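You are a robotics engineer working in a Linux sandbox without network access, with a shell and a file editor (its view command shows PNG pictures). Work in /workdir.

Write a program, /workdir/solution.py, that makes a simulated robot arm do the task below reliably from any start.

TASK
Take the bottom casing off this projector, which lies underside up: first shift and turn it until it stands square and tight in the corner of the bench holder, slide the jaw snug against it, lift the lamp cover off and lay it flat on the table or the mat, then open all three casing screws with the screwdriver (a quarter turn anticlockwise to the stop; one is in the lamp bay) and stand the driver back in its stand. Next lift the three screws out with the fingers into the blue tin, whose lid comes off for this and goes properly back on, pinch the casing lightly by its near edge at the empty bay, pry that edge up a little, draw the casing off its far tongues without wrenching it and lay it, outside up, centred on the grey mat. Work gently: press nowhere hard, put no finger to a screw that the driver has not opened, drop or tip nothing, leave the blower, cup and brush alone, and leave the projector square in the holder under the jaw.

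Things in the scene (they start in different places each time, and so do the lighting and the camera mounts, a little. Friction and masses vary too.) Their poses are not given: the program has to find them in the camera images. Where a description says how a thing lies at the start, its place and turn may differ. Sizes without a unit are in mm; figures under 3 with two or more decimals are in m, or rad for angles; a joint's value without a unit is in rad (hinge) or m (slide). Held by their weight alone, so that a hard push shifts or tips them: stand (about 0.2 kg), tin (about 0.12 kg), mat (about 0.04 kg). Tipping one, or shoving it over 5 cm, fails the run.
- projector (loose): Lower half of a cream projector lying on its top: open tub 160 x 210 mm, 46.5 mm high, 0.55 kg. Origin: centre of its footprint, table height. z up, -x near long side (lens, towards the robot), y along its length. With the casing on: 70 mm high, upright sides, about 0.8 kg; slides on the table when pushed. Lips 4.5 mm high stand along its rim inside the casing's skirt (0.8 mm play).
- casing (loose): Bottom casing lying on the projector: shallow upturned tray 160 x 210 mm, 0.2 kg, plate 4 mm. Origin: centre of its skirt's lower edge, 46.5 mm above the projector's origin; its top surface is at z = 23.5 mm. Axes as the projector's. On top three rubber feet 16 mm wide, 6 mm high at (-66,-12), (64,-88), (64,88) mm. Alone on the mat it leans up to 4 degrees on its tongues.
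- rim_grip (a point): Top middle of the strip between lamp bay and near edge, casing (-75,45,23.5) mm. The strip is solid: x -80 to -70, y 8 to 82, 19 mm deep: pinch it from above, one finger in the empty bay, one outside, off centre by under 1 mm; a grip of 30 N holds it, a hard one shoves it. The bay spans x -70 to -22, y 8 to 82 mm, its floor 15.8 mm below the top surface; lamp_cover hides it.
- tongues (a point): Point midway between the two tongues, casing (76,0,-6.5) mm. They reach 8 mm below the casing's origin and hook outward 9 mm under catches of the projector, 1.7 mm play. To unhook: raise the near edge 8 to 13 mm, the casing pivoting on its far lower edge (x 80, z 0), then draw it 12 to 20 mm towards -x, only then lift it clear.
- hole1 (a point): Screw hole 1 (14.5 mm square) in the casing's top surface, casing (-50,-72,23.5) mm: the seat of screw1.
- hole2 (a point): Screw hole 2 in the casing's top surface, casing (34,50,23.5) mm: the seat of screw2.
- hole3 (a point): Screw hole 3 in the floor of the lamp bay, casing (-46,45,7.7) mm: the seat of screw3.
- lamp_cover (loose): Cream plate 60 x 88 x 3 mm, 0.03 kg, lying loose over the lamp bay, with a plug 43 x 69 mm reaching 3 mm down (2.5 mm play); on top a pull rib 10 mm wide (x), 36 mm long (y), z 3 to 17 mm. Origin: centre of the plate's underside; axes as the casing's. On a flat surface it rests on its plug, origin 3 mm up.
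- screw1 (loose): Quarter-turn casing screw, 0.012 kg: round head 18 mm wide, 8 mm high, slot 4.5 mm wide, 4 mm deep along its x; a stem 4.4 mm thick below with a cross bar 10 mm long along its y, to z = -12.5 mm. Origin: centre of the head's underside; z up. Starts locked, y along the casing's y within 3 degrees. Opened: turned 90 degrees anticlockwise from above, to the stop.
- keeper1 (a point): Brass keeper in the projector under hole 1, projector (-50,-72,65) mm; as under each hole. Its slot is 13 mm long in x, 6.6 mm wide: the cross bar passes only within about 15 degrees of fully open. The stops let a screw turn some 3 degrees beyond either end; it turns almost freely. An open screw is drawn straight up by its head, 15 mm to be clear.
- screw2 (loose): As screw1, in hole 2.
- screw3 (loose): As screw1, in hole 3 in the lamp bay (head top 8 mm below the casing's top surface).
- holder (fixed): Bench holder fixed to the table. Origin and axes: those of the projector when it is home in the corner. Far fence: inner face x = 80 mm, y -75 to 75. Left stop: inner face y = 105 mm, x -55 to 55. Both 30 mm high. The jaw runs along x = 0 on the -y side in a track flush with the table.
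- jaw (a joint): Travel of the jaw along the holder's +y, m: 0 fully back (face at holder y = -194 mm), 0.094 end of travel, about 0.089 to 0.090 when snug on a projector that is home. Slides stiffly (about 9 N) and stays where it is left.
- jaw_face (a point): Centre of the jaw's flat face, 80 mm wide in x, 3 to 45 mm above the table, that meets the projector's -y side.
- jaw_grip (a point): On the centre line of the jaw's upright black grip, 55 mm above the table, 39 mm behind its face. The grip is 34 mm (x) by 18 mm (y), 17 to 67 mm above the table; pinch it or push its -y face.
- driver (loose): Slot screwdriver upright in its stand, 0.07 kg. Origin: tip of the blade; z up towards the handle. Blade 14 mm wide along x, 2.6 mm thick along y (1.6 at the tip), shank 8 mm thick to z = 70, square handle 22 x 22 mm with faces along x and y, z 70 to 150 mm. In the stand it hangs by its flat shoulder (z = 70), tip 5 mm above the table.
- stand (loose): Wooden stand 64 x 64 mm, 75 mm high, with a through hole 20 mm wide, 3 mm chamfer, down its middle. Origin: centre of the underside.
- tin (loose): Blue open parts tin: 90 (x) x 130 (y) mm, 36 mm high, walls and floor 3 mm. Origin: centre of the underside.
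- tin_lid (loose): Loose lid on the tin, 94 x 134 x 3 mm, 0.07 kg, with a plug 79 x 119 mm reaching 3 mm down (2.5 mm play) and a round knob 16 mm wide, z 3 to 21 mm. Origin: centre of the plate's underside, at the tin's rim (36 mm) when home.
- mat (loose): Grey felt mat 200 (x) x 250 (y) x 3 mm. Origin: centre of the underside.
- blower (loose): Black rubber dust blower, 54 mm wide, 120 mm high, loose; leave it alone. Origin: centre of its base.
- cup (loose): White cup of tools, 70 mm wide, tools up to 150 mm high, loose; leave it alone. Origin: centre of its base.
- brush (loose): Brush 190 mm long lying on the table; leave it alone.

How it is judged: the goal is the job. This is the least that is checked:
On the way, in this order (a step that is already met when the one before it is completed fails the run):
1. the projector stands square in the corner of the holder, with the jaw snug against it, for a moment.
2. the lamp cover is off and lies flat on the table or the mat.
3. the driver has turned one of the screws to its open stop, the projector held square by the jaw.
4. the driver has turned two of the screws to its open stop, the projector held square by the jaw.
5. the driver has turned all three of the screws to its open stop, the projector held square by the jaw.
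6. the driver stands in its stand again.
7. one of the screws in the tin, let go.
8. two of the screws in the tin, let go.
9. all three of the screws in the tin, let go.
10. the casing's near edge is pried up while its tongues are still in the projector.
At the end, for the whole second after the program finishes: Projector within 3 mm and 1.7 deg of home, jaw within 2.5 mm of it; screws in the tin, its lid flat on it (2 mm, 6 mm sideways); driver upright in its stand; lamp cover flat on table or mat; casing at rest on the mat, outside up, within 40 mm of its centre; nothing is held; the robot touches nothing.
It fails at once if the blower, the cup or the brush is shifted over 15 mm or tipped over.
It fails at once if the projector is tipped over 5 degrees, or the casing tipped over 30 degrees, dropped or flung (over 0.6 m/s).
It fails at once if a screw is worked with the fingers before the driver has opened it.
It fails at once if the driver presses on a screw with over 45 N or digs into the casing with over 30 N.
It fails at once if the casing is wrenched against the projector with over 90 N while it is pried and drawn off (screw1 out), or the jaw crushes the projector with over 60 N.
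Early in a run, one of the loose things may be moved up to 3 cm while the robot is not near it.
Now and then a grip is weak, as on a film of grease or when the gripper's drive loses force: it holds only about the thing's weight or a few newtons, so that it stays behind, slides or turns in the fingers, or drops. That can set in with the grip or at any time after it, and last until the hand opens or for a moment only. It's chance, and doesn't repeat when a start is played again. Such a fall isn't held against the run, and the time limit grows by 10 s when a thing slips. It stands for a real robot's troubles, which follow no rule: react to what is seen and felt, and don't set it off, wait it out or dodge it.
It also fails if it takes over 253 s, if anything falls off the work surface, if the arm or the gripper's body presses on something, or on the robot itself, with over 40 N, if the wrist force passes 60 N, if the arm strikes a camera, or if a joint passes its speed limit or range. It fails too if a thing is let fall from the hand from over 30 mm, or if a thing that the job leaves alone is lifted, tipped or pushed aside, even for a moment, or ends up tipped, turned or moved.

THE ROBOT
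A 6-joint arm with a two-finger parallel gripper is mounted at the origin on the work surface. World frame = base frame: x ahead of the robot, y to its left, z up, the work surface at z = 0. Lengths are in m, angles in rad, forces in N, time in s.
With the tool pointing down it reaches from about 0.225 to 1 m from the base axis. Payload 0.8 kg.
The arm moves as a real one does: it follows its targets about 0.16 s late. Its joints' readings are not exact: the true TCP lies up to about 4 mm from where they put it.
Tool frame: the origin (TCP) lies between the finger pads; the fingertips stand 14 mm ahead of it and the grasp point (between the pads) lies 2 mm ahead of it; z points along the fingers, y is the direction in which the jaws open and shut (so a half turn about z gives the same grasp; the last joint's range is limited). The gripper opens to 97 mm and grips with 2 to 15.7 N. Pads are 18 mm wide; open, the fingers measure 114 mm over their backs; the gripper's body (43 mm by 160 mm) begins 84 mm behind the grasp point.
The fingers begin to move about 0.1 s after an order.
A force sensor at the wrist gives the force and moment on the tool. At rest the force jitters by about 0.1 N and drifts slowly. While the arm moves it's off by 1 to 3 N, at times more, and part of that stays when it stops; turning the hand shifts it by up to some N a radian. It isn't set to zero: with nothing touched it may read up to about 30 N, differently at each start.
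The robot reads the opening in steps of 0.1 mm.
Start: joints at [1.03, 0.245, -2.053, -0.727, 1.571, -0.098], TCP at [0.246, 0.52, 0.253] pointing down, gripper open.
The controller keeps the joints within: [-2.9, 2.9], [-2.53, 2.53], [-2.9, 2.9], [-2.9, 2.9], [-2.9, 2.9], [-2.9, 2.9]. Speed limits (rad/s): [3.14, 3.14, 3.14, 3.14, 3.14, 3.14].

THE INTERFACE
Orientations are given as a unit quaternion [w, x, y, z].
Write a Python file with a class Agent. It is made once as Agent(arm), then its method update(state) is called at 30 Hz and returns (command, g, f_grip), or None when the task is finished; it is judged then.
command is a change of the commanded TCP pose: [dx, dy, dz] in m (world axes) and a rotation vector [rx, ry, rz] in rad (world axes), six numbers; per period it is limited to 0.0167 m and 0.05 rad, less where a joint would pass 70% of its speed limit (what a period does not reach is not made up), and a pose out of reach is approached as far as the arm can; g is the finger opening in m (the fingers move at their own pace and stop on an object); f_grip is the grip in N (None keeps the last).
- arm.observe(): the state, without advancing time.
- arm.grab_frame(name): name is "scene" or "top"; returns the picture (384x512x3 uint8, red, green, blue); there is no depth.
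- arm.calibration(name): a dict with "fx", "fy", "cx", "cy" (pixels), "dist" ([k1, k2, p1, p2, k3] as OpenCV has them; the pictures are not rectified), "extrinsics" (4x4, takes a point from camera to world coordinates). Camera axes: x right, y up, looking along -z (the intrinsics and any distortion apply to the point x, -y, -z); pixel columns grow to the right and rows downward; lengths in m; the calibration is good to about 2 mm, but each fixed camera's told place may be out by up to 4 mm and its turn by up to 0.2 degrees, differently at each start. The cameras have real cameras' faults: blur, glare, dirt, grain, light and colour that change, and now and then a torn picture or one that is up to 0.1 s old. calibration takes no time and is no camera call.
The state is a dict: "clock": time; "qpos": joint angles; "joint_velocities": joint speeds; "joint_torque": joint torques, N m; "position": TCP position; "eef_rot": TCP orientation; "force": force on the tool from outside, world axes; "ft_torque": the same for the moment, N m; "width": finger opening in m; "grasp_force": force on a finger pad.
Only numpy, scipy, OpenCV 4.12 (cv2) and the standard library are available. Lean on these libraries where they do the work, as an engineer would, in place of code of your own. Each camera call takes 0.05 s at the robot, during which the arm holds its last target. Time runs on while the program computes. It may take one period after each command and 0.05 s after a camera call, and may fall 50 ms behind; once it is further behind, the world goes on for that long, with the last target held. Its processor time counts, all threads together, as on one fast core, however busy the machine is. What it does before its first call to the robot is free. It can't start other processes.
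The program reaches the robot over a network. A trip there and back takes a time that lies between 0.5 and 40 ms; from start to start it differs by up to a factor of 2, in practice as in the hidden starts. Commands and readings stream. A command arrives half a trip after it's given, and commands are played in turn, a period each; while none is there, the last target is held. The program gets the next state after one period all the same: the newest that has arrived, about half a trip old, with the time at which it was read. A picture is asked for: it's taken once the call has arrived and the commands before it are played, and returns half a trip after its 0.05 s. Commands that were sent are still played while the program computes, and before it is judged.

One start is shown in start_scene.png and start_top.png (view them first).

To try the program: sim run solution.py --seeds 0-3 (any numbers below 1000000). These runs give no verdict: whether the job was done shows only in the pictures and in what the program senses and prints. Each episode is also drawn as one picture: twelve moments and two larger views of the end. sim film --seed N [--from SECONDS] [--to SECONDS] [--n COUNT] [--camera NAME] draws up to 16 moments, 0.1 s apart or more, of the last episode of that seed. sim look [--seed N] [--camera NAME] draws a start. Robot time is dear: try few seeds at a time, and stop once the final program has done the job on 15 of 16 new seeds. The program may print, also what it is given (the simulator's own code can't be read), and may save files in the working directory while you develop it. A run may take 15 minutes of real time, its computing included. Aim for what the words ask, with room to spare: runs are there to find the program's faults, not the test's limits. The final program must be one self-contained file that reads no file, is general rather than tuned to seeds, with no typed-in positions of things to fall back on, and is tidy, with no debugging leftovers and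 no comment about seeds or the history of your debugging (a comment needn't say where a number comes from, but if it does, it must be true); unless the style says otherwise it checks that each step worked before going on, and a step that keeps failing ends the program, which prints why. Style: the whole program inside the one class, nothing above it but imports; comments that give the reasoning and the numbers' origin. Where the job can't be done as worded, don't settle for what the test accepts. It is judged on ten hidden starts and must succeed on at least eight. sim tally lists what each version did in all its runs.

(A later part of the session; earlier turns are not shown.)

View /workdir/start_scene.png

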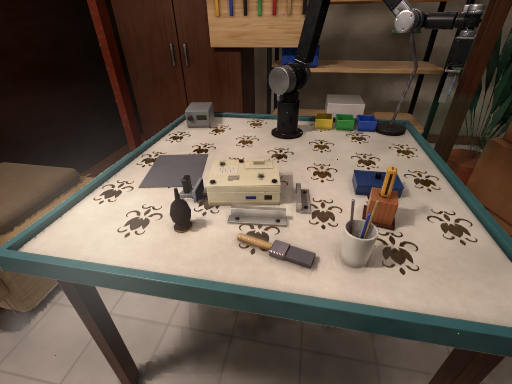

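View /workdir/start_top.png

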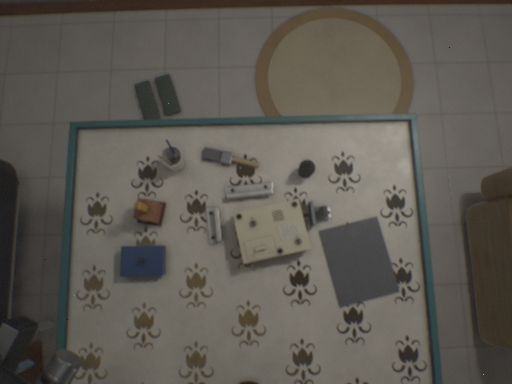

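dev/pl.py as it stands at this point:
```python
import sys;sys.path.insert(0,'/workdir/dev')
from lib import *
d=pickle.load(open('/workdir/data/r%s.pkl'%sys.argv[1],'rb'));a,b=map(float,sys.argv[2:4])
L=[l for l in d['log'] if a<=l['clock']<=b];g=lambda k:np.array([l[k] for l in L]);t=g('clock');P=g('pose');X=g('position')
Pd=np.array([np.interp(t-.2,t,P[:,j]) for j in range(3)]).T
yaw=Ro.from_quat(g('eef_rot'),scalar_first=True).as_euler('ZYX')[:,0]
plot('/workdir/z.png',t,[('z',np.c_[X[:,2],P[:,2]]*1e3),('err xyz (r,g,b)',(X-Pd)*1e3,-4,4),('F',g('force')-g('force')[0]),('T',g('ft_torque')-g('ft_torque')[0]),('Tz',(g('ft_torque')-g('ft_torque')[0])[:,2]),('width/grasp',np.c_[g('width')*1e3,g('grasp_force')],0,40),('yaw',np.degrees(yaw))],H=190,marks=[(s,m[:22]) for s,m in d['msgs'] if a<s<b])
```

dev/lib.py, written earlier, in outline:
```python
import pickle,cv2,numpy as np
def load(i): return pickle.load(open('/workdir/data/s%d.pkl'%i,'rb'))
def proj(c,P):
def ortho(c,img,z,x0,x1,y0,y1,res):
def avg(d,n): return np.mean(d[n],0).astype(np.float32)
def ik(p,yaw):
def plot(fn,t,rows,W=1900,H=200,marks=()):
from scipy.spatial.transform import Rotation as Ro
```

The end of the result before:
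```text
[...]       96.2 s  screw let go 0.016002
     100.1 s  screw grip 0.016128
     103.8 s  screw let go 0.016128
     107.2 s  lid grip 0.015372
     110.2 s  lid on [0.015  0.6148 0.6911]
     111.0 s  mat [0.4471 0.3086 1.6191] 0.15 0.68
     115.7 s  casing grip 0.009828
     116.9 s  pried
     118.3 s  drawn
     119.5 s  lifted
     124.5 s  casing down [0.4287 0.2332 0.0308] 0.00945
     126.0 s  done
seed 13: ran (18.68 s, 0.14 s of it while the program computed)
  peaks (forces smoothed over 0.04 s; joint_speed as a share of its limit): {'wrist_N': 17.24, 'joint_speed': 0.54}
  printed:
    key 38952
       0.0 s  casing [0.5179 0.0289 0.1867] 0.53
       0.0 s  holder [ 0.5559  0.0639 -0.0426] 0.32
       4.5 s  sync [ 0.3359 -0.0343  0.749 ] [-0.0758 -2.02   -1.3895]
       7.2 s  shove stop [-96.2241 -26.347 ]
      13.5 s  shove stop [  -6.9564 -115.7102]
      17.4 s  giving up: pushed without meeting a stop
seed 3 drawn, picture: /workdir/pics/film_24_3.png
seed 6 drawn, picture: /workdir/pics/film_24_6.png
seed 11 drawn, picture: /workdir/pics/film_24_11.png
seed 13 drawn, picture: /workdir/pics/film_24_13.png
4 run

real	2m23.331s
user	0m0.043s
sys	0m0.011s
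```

```bash
cd /workdir; python3 dev/pl.py 13 4 18; cp z.png z1.png;  python3 dev/pl.py 3 76 131; cp z.png z2.png; python3 dev/pl.py 6 47 71; sim film --seed 13 --from 5 --to 18 --n 8 --camera top
```

View /workdir/z1.png

View /workdir/z2.png

View /workdir/z.png

```text
picture: /workdir/pics/part_0_13.png
```

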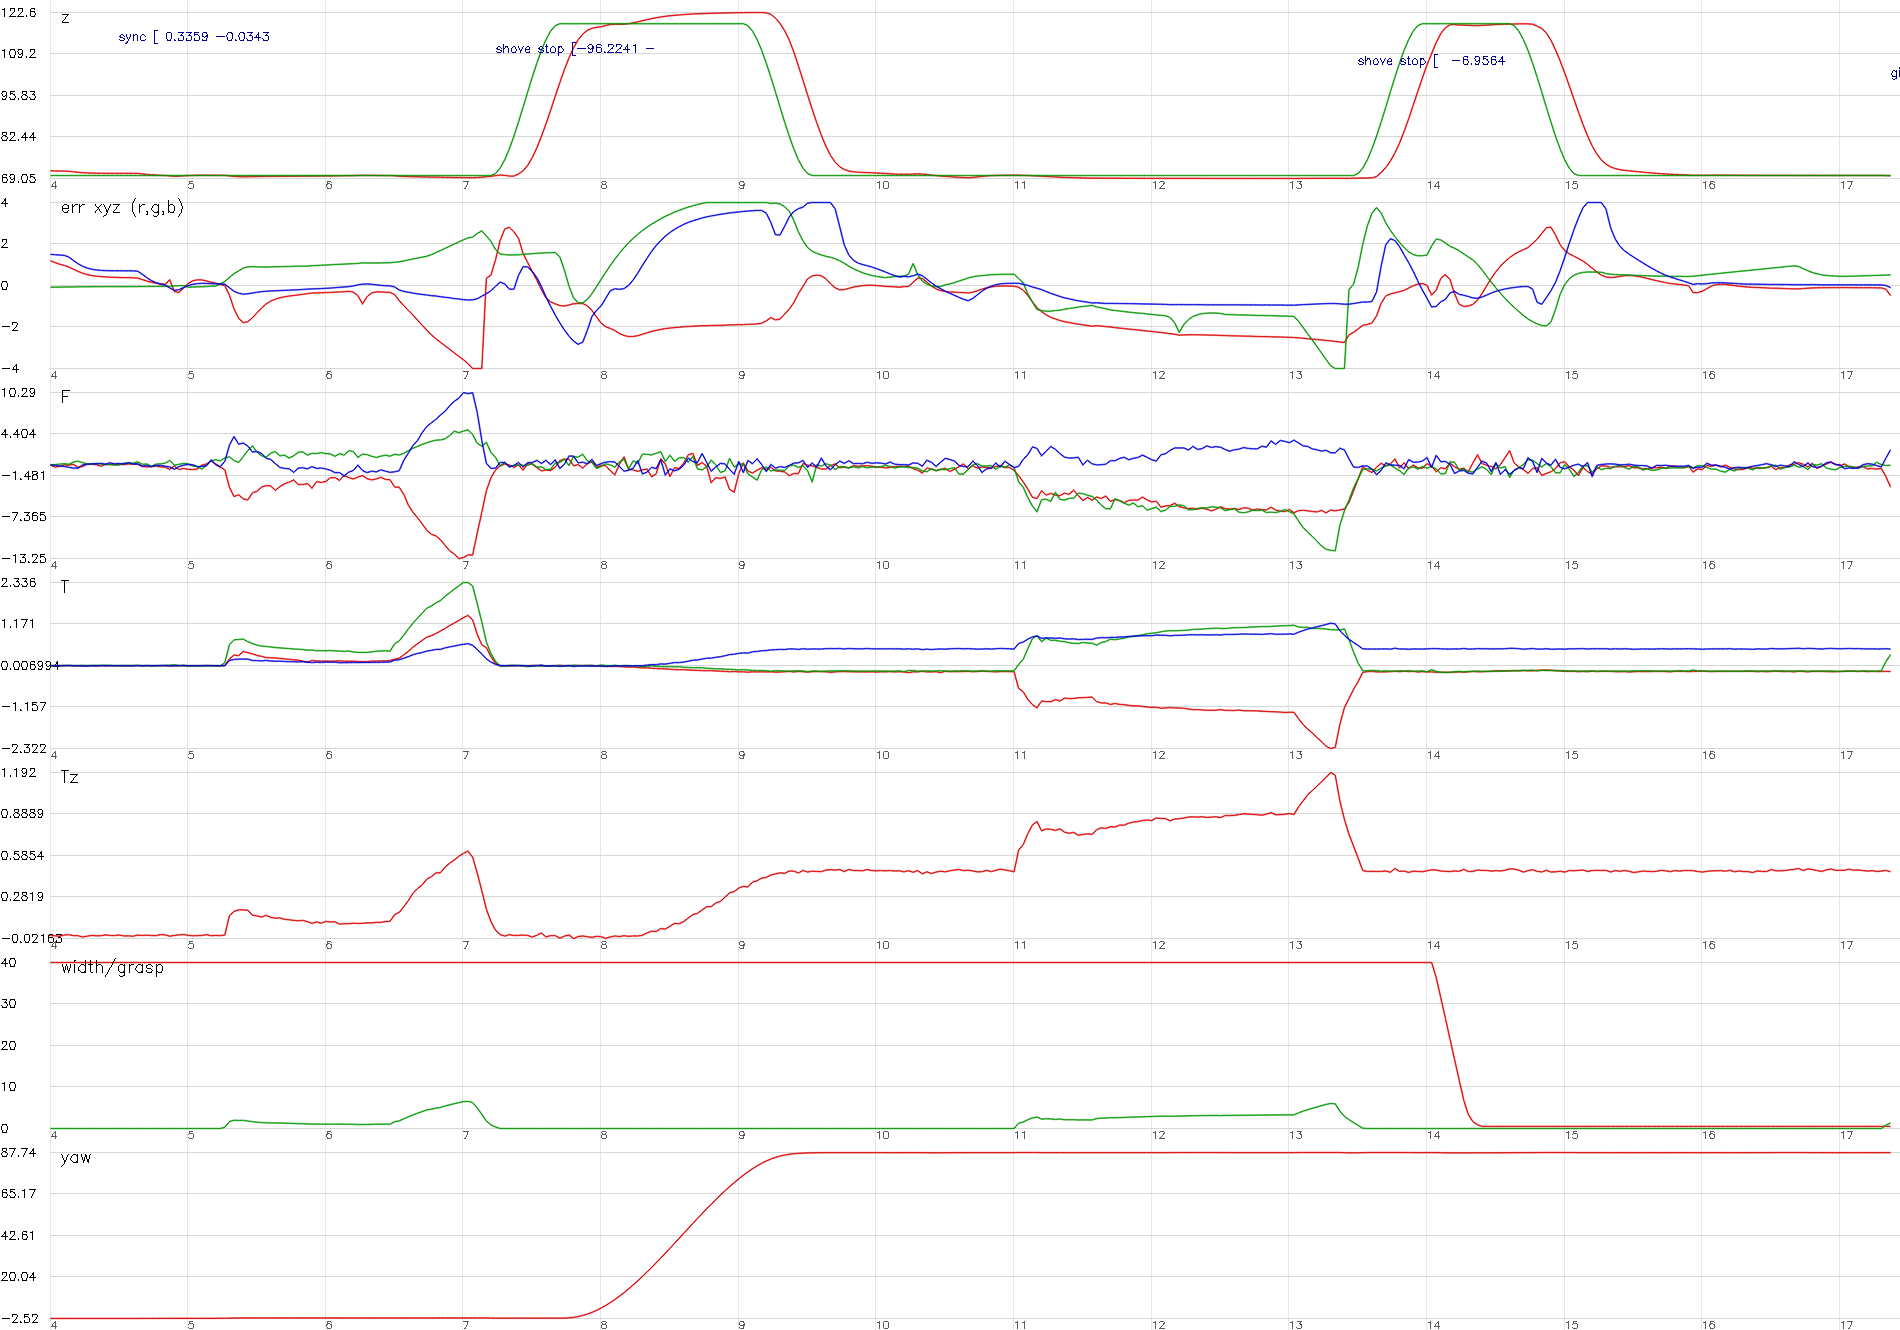

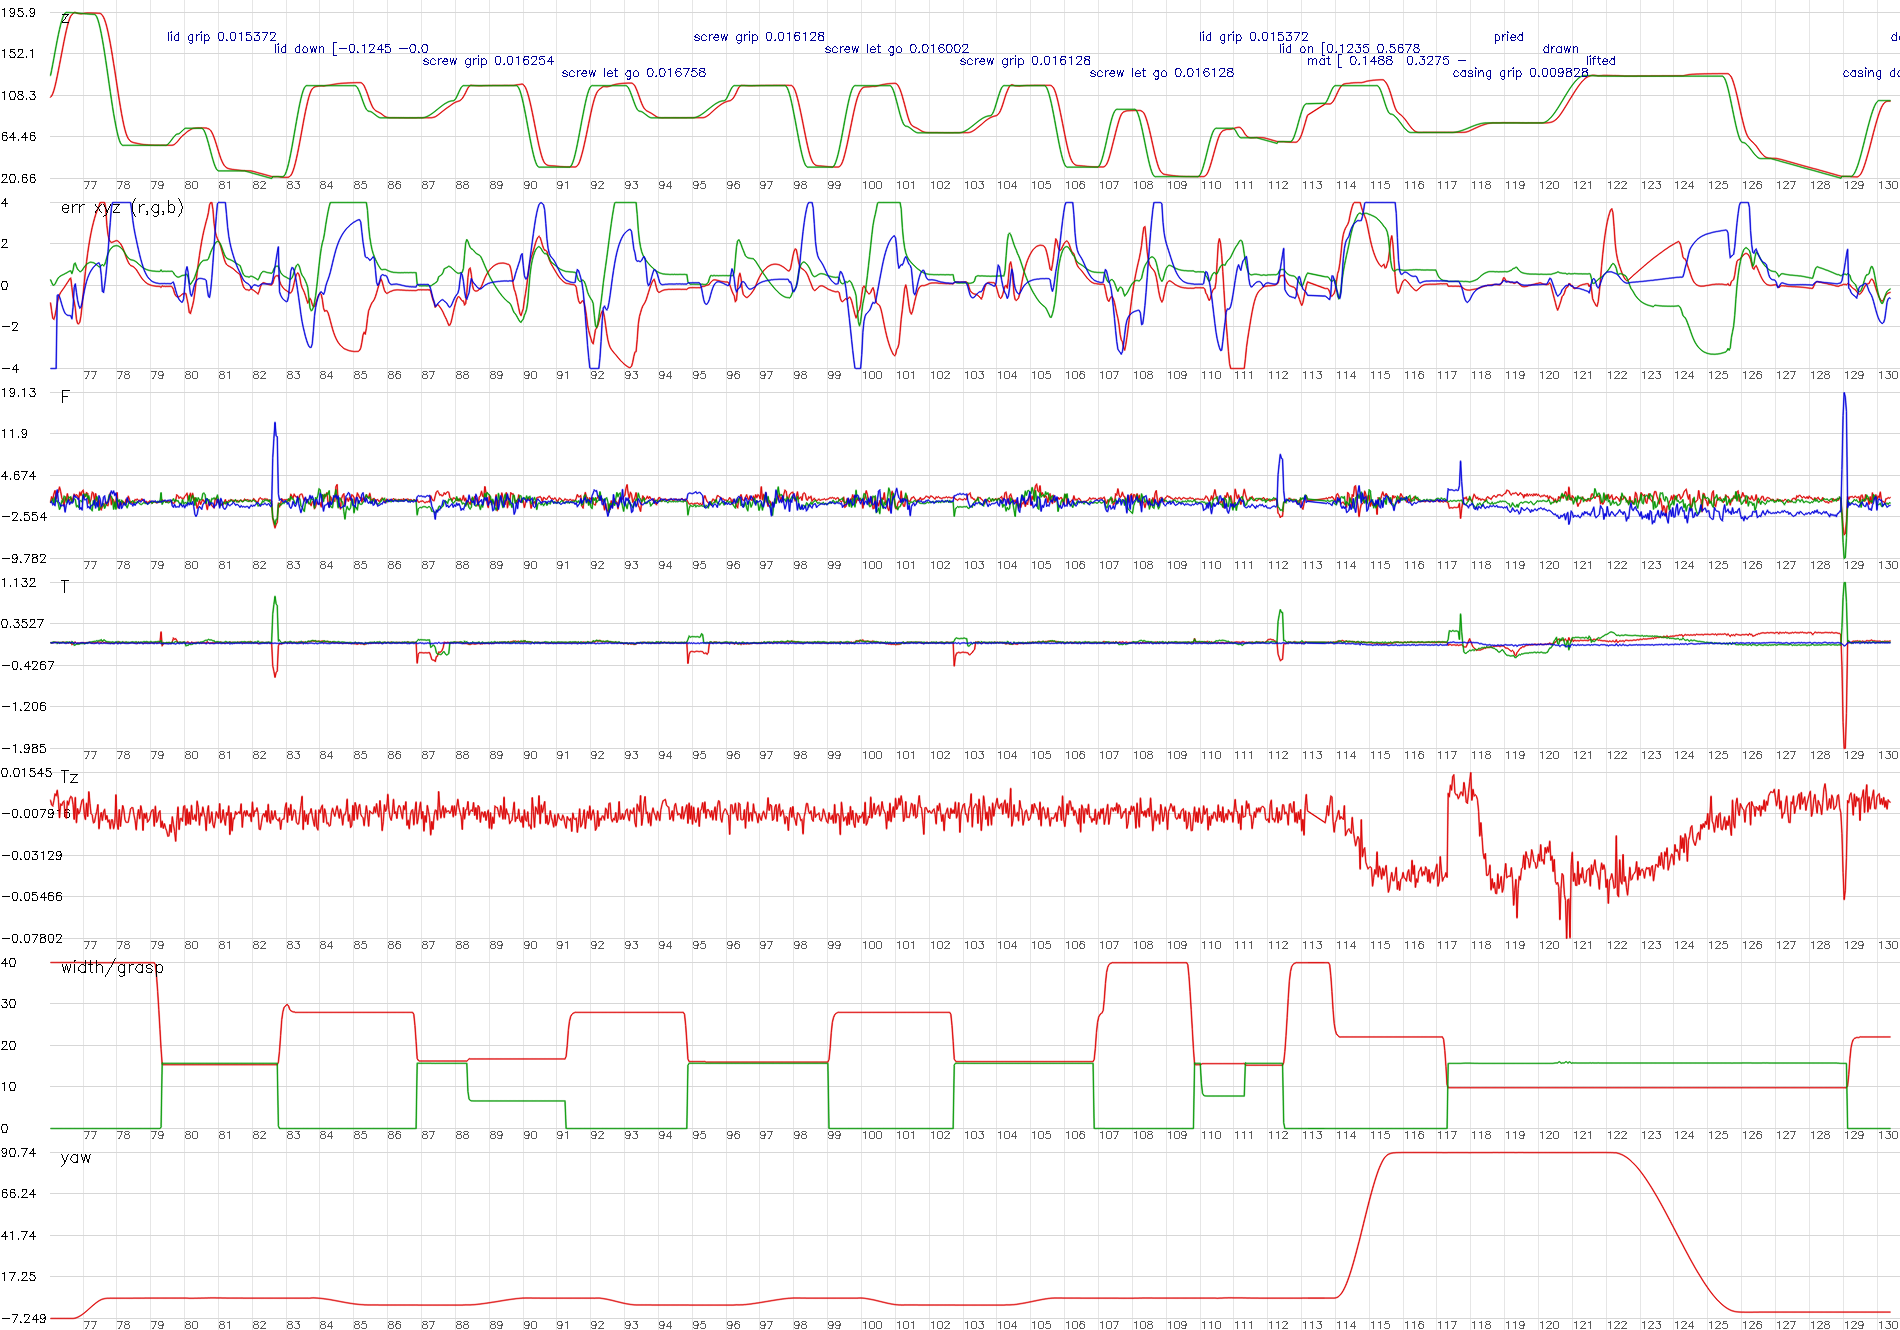

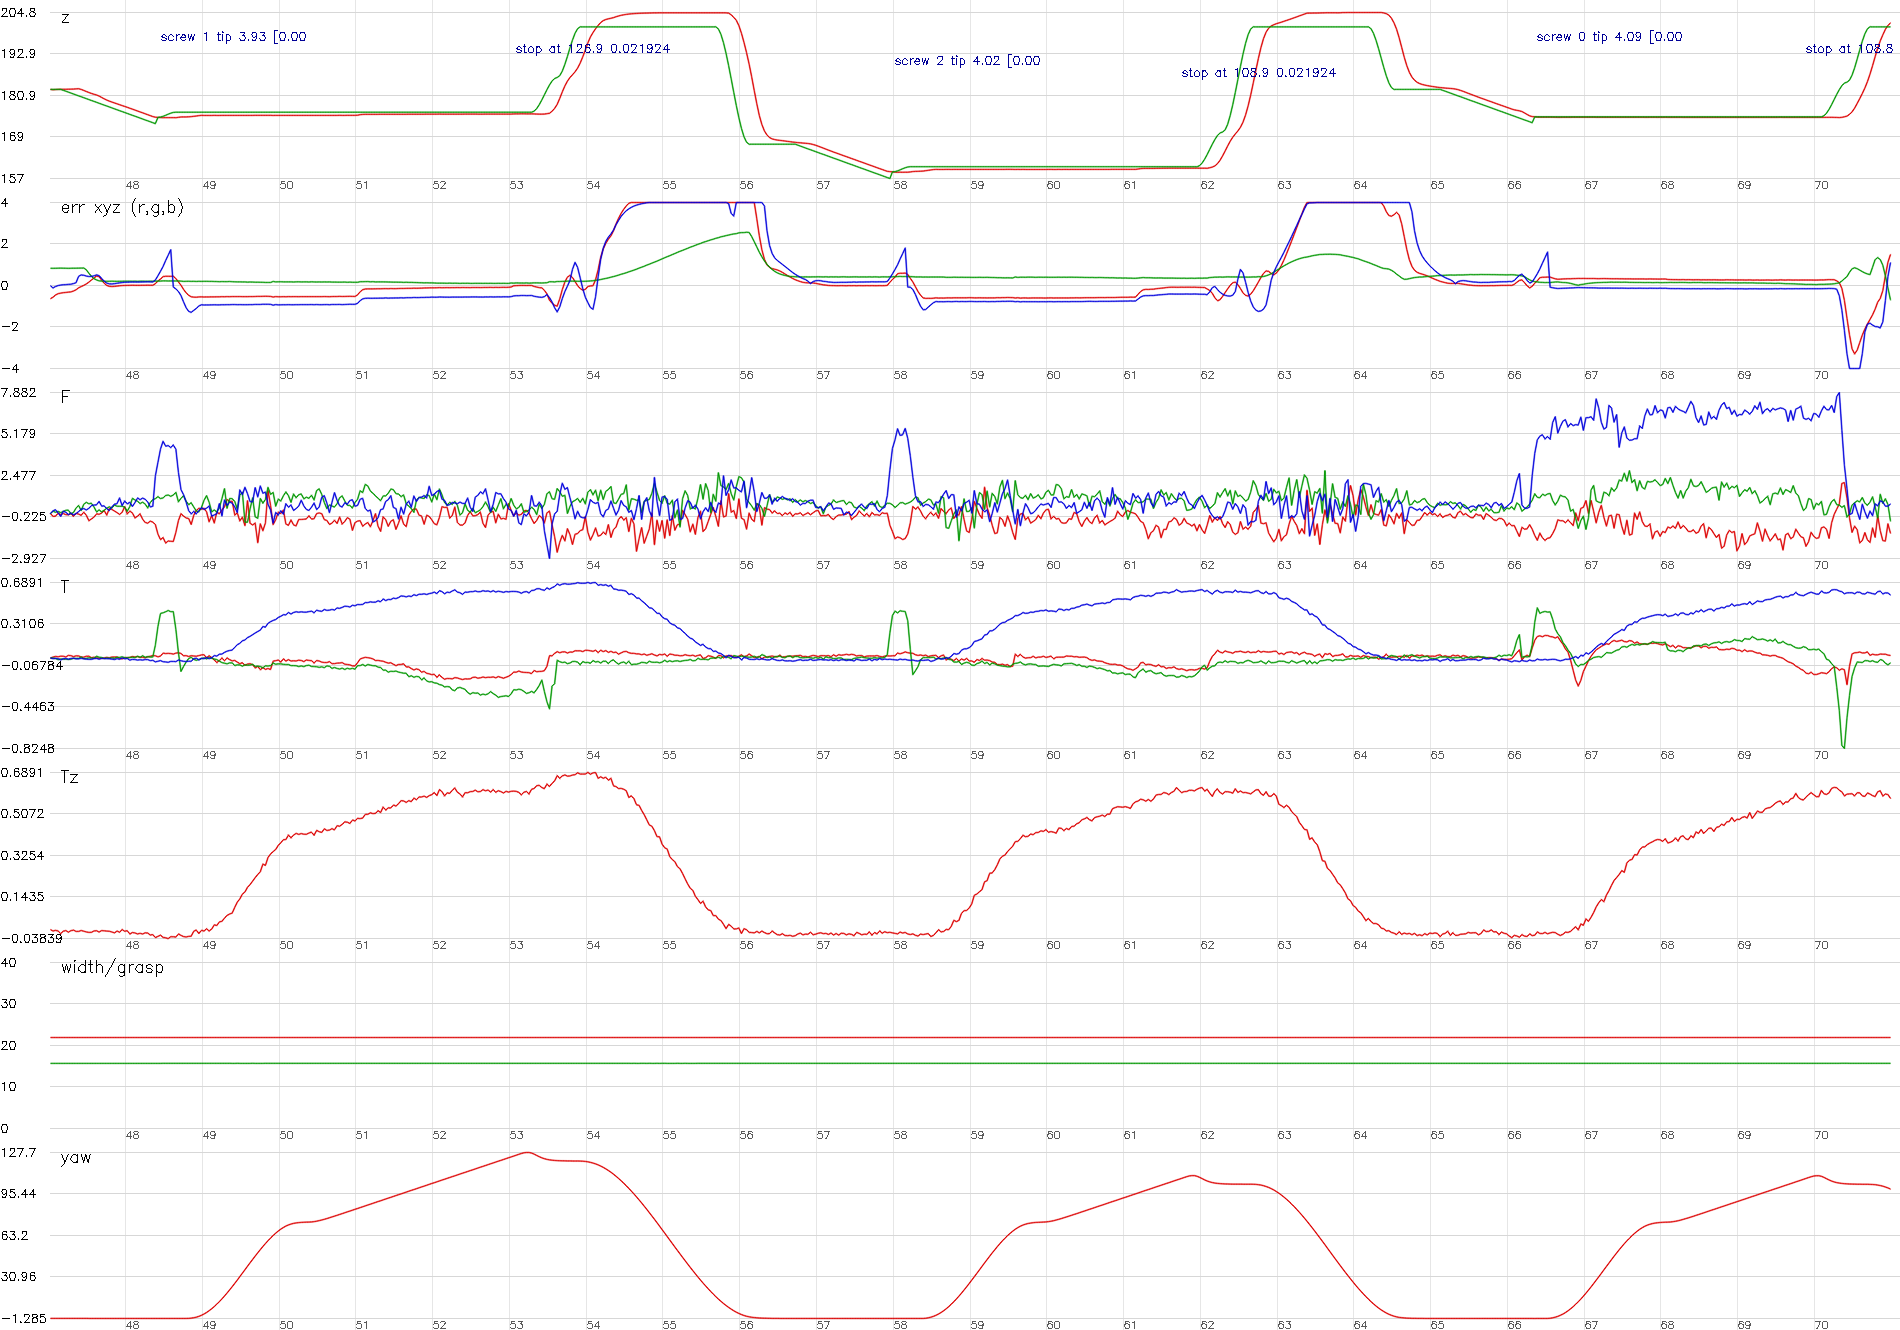

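```bash
cd /workdir; cat > dev/ev.py <<'E'
import sys;sys.path.insert(0,'/workdir/dev')
from lib import *
for s in sys.argv[1:]:
    d=pickle.load(open('/workdir/data/r%s.pkl'%s,'rb'));L=d['log'];out=[];last=None;n=0
    for l in L:
        if l['g']>0: last=None;n=0;continue
        n+=1;cur=(l['width']*1e3,l['grasp_force'])
        if last is None:
            if cur[1]>14.5 and cur[0]>2 and n>8:last=cur;t0=l['clock']
        elif abs(cur[0]-last[0])>.2 or abs(cur[1]-last[1])>2:
            out.append('%.2f(+%.1f) w%.1f f%.1f'%(l['clock'],l['clock']-t0,*cur));last=cur
    print(s,' | '.join(out[:40]))
E
python3 dev/ev.py 1 3 6 11
python3 - <<'E'
import sys;sys.path.insert(0,'/workdir/dev')
from lib import *
np.set_printoptions(precision=0,suppress=True,linewidth=200)
A=np.arange(20,126,7);print(A)
for s in (1,3,6,11):
    d=pickle.load(open('/workdir/data/r%s.pkl'%s,'rb'));L=d['log'];g=lambda k:np.array([l[k] for l in L]);t=g('clock');T=g('ft_torque')[:,2]
    y=np.degrees(Ro.from_quat(g('eef_rot'),scalar_first=True).as_euler('ZYX')[:,0]-d['home'][2])
    a=[x for x,m in d['msgs'] if ' tip ' in m];b=[x for x,m in d['msgs'] if m.startswith('stop at')]
    m=np.zeros(len(t),bool)
    for x in b:m|=(t>x+.9)&(t<x+3.5)
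    X=lambda y:np.c_[np.cos(np.radians(y)),np.sin(np.radians(y)),y*0+1]
    k=np.linalg.lstsq(X(y[m]),T[m],rcond=None)[0];print(s,'base',k*1e3,np.std(X(y[m])@k-T[m])*1e3)
    for u,v in zip(a,b):
        m=(t>u)&(t<v+.3);r=(X(y[m])@k-T[m])*1e3;print(np.array([r[abs(y[m]-q)<3.5].mean() if (abs(y[m]-q)<3.5).any() else np.nan for q in A]))
E
sim film --seed 3 --from 109 --to 114 --n 8 --camera scene
```

View /workdir/pics/part_0_13.png

```text
1 86.07(+0.9) w16.3 f11.8 | 86.10(+0.9) w16.8 f3.7 | 86.13(+0.9) w17.3 f1.3 | 86.17(+1.0) w16.0 f0.8 | 86.20(+1.0) w14.6 f15.6
3 39.61(+3.9) w10.0 f19.3 | 88.36(+1.5) w16.5 f8.9 | 88.39(+1.5) w16.8 f7.1 | 110.03(+0.2) w15.5 f11.0 | 110.06(+0.2) w15.6 f8.5 | 111.33(+1.5) w15.4 f15.8
6 86.65(+0.4) w16.0 f15.7
11 119.18(+3.7) w10.1 f16.7 | 119.28(+3.8) w10.3 f16.3 | 119.35(+3.8) w10.6 f16.4 | 119.45(+3.9) w10.8 f16.5 | 119.62(+4.1) w11.1 f16.6 | 119.92(+4.4) w10.8 f15.9 | 120.15(+4.6) w10.6 f15.8 | 120.32(+4.8) w10.3 f15.6 | 120.52(+5.0) w10.1 f15.4 | 121.02(+5.5) w10.5 f16.6 | 121.05(+5.5) w11.2 f17.2 | 121.08(+5.6) w12.1 f18.9 | 121.12(+5.6) w13.2 f19.7 | 121.15(+5.6) w14.5 f21.1 | 121.18(+5.7) w15.9 f23.0 | 121.22(+5.7) w17.4 f24.6 | 121.25(+5.7) w19.2 f24.1 | 121.28(+5.8) w20.8 f34.3 | 121.32(+5.8) w23.2 f27.3 | 121.35(+5.8) w25.1 f42.1 | 121.38(+5.9) w26.3 f57.3 | 121.42(+5.9) w28.9 f22.2 | 121.45(+5.9) w34.1 f21.5 | 121.48(+6.0) w37.7 f27.4 | 121.52(+6.0) w35.3 f29.0 | 121.55(+6.0) w30.9 f13.8 | 121.58(+6.1) w27.2 f13.5 | 121.62(+6.1) w23.6 f13.5 | 121.65(+6.1) w20.5 f13.2 | 121.68(+6.2) w17.9 f12.5 | 121.72(+6.2) w15.8 f12.6 | 121.75(+6.2) w14.0 f13.0 | 121.78(+6.3) w12.5 f14.4 | 121.82(+6.3) w11.1 f14.8 | 121.85(+6.3) w10.6 f16.9 | 122.15(+6.6) w10.5 f14.7 | 122.22(+6.7) w10.2 f14.3 | 122.28(+6.8) w9.8 f14.3 | 122.38(+6.9) w9.6 f15.2
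[ 20  27  34  41  48  55  62  69  76  83  90  97 104 111 118 125]
1 base [-113.  -40.  -11.] 5.016324497047753
[ 7. 14.  9. 11. 13. 11. 13.  6.  5. 15. 15. 18. 20. 34. 42. nan]
[ 7.  8.  9.  9.  9. 11.  7.  7.  7. 10. 15. 16. 20. 31. 46. nan]
[12.  4.  9.  9.  4. 10.  9. 14.  8.  8. 13. 16. 24. 36. 49. nan]
3 base [  3. -29.   0.] 4.512832941458981
[ 2.  4.  4.  7.  6.  7.  5.  3.  6.  8. 12.  9. 10. 29. 39. nan]
[ 5.  2. -1.  1.  1.  1.  1.  4.  3. -0.  5.  8. 17. 20. nan nan]
[24. 26. 27. 25. 19. 23. 24. 24. 29. 37. 43. 40. 43. 36. nan nan]
6 base [-359.  179.   17.] 7.670948059200191
[ 5.  8. -1.  3. 11. 15.  5.  4.  1.  7.  8.  9. 14. 37. 60. 89.]
[ -0.   8. -10.   2.   1.   3.   4.   4.  -2.   4.   6.   9.  11.  20.  nan  nan]
[30. 28. 18. 37. 25. 38. 33. 35. 33. 41. 42. 45. 36. 43. nan nan]
11 base [55. 58.  4.] 4.3165664453026675
[ 4.  4.  8.  4. -2.  2.  1.  2.  3.  4. 14. 14. 15. nan nan nan]
[-1.  5.  6. -1.  2.  4. -0. -7.  4.  5.  8.  8. 13. nan nan nan]
[19. 19. 19. 16. 20. 18. 21. 18. 26. 27. 31. 31. 28. 28. nan nan]
picture: /workdir/pics/part_1_3.png
```

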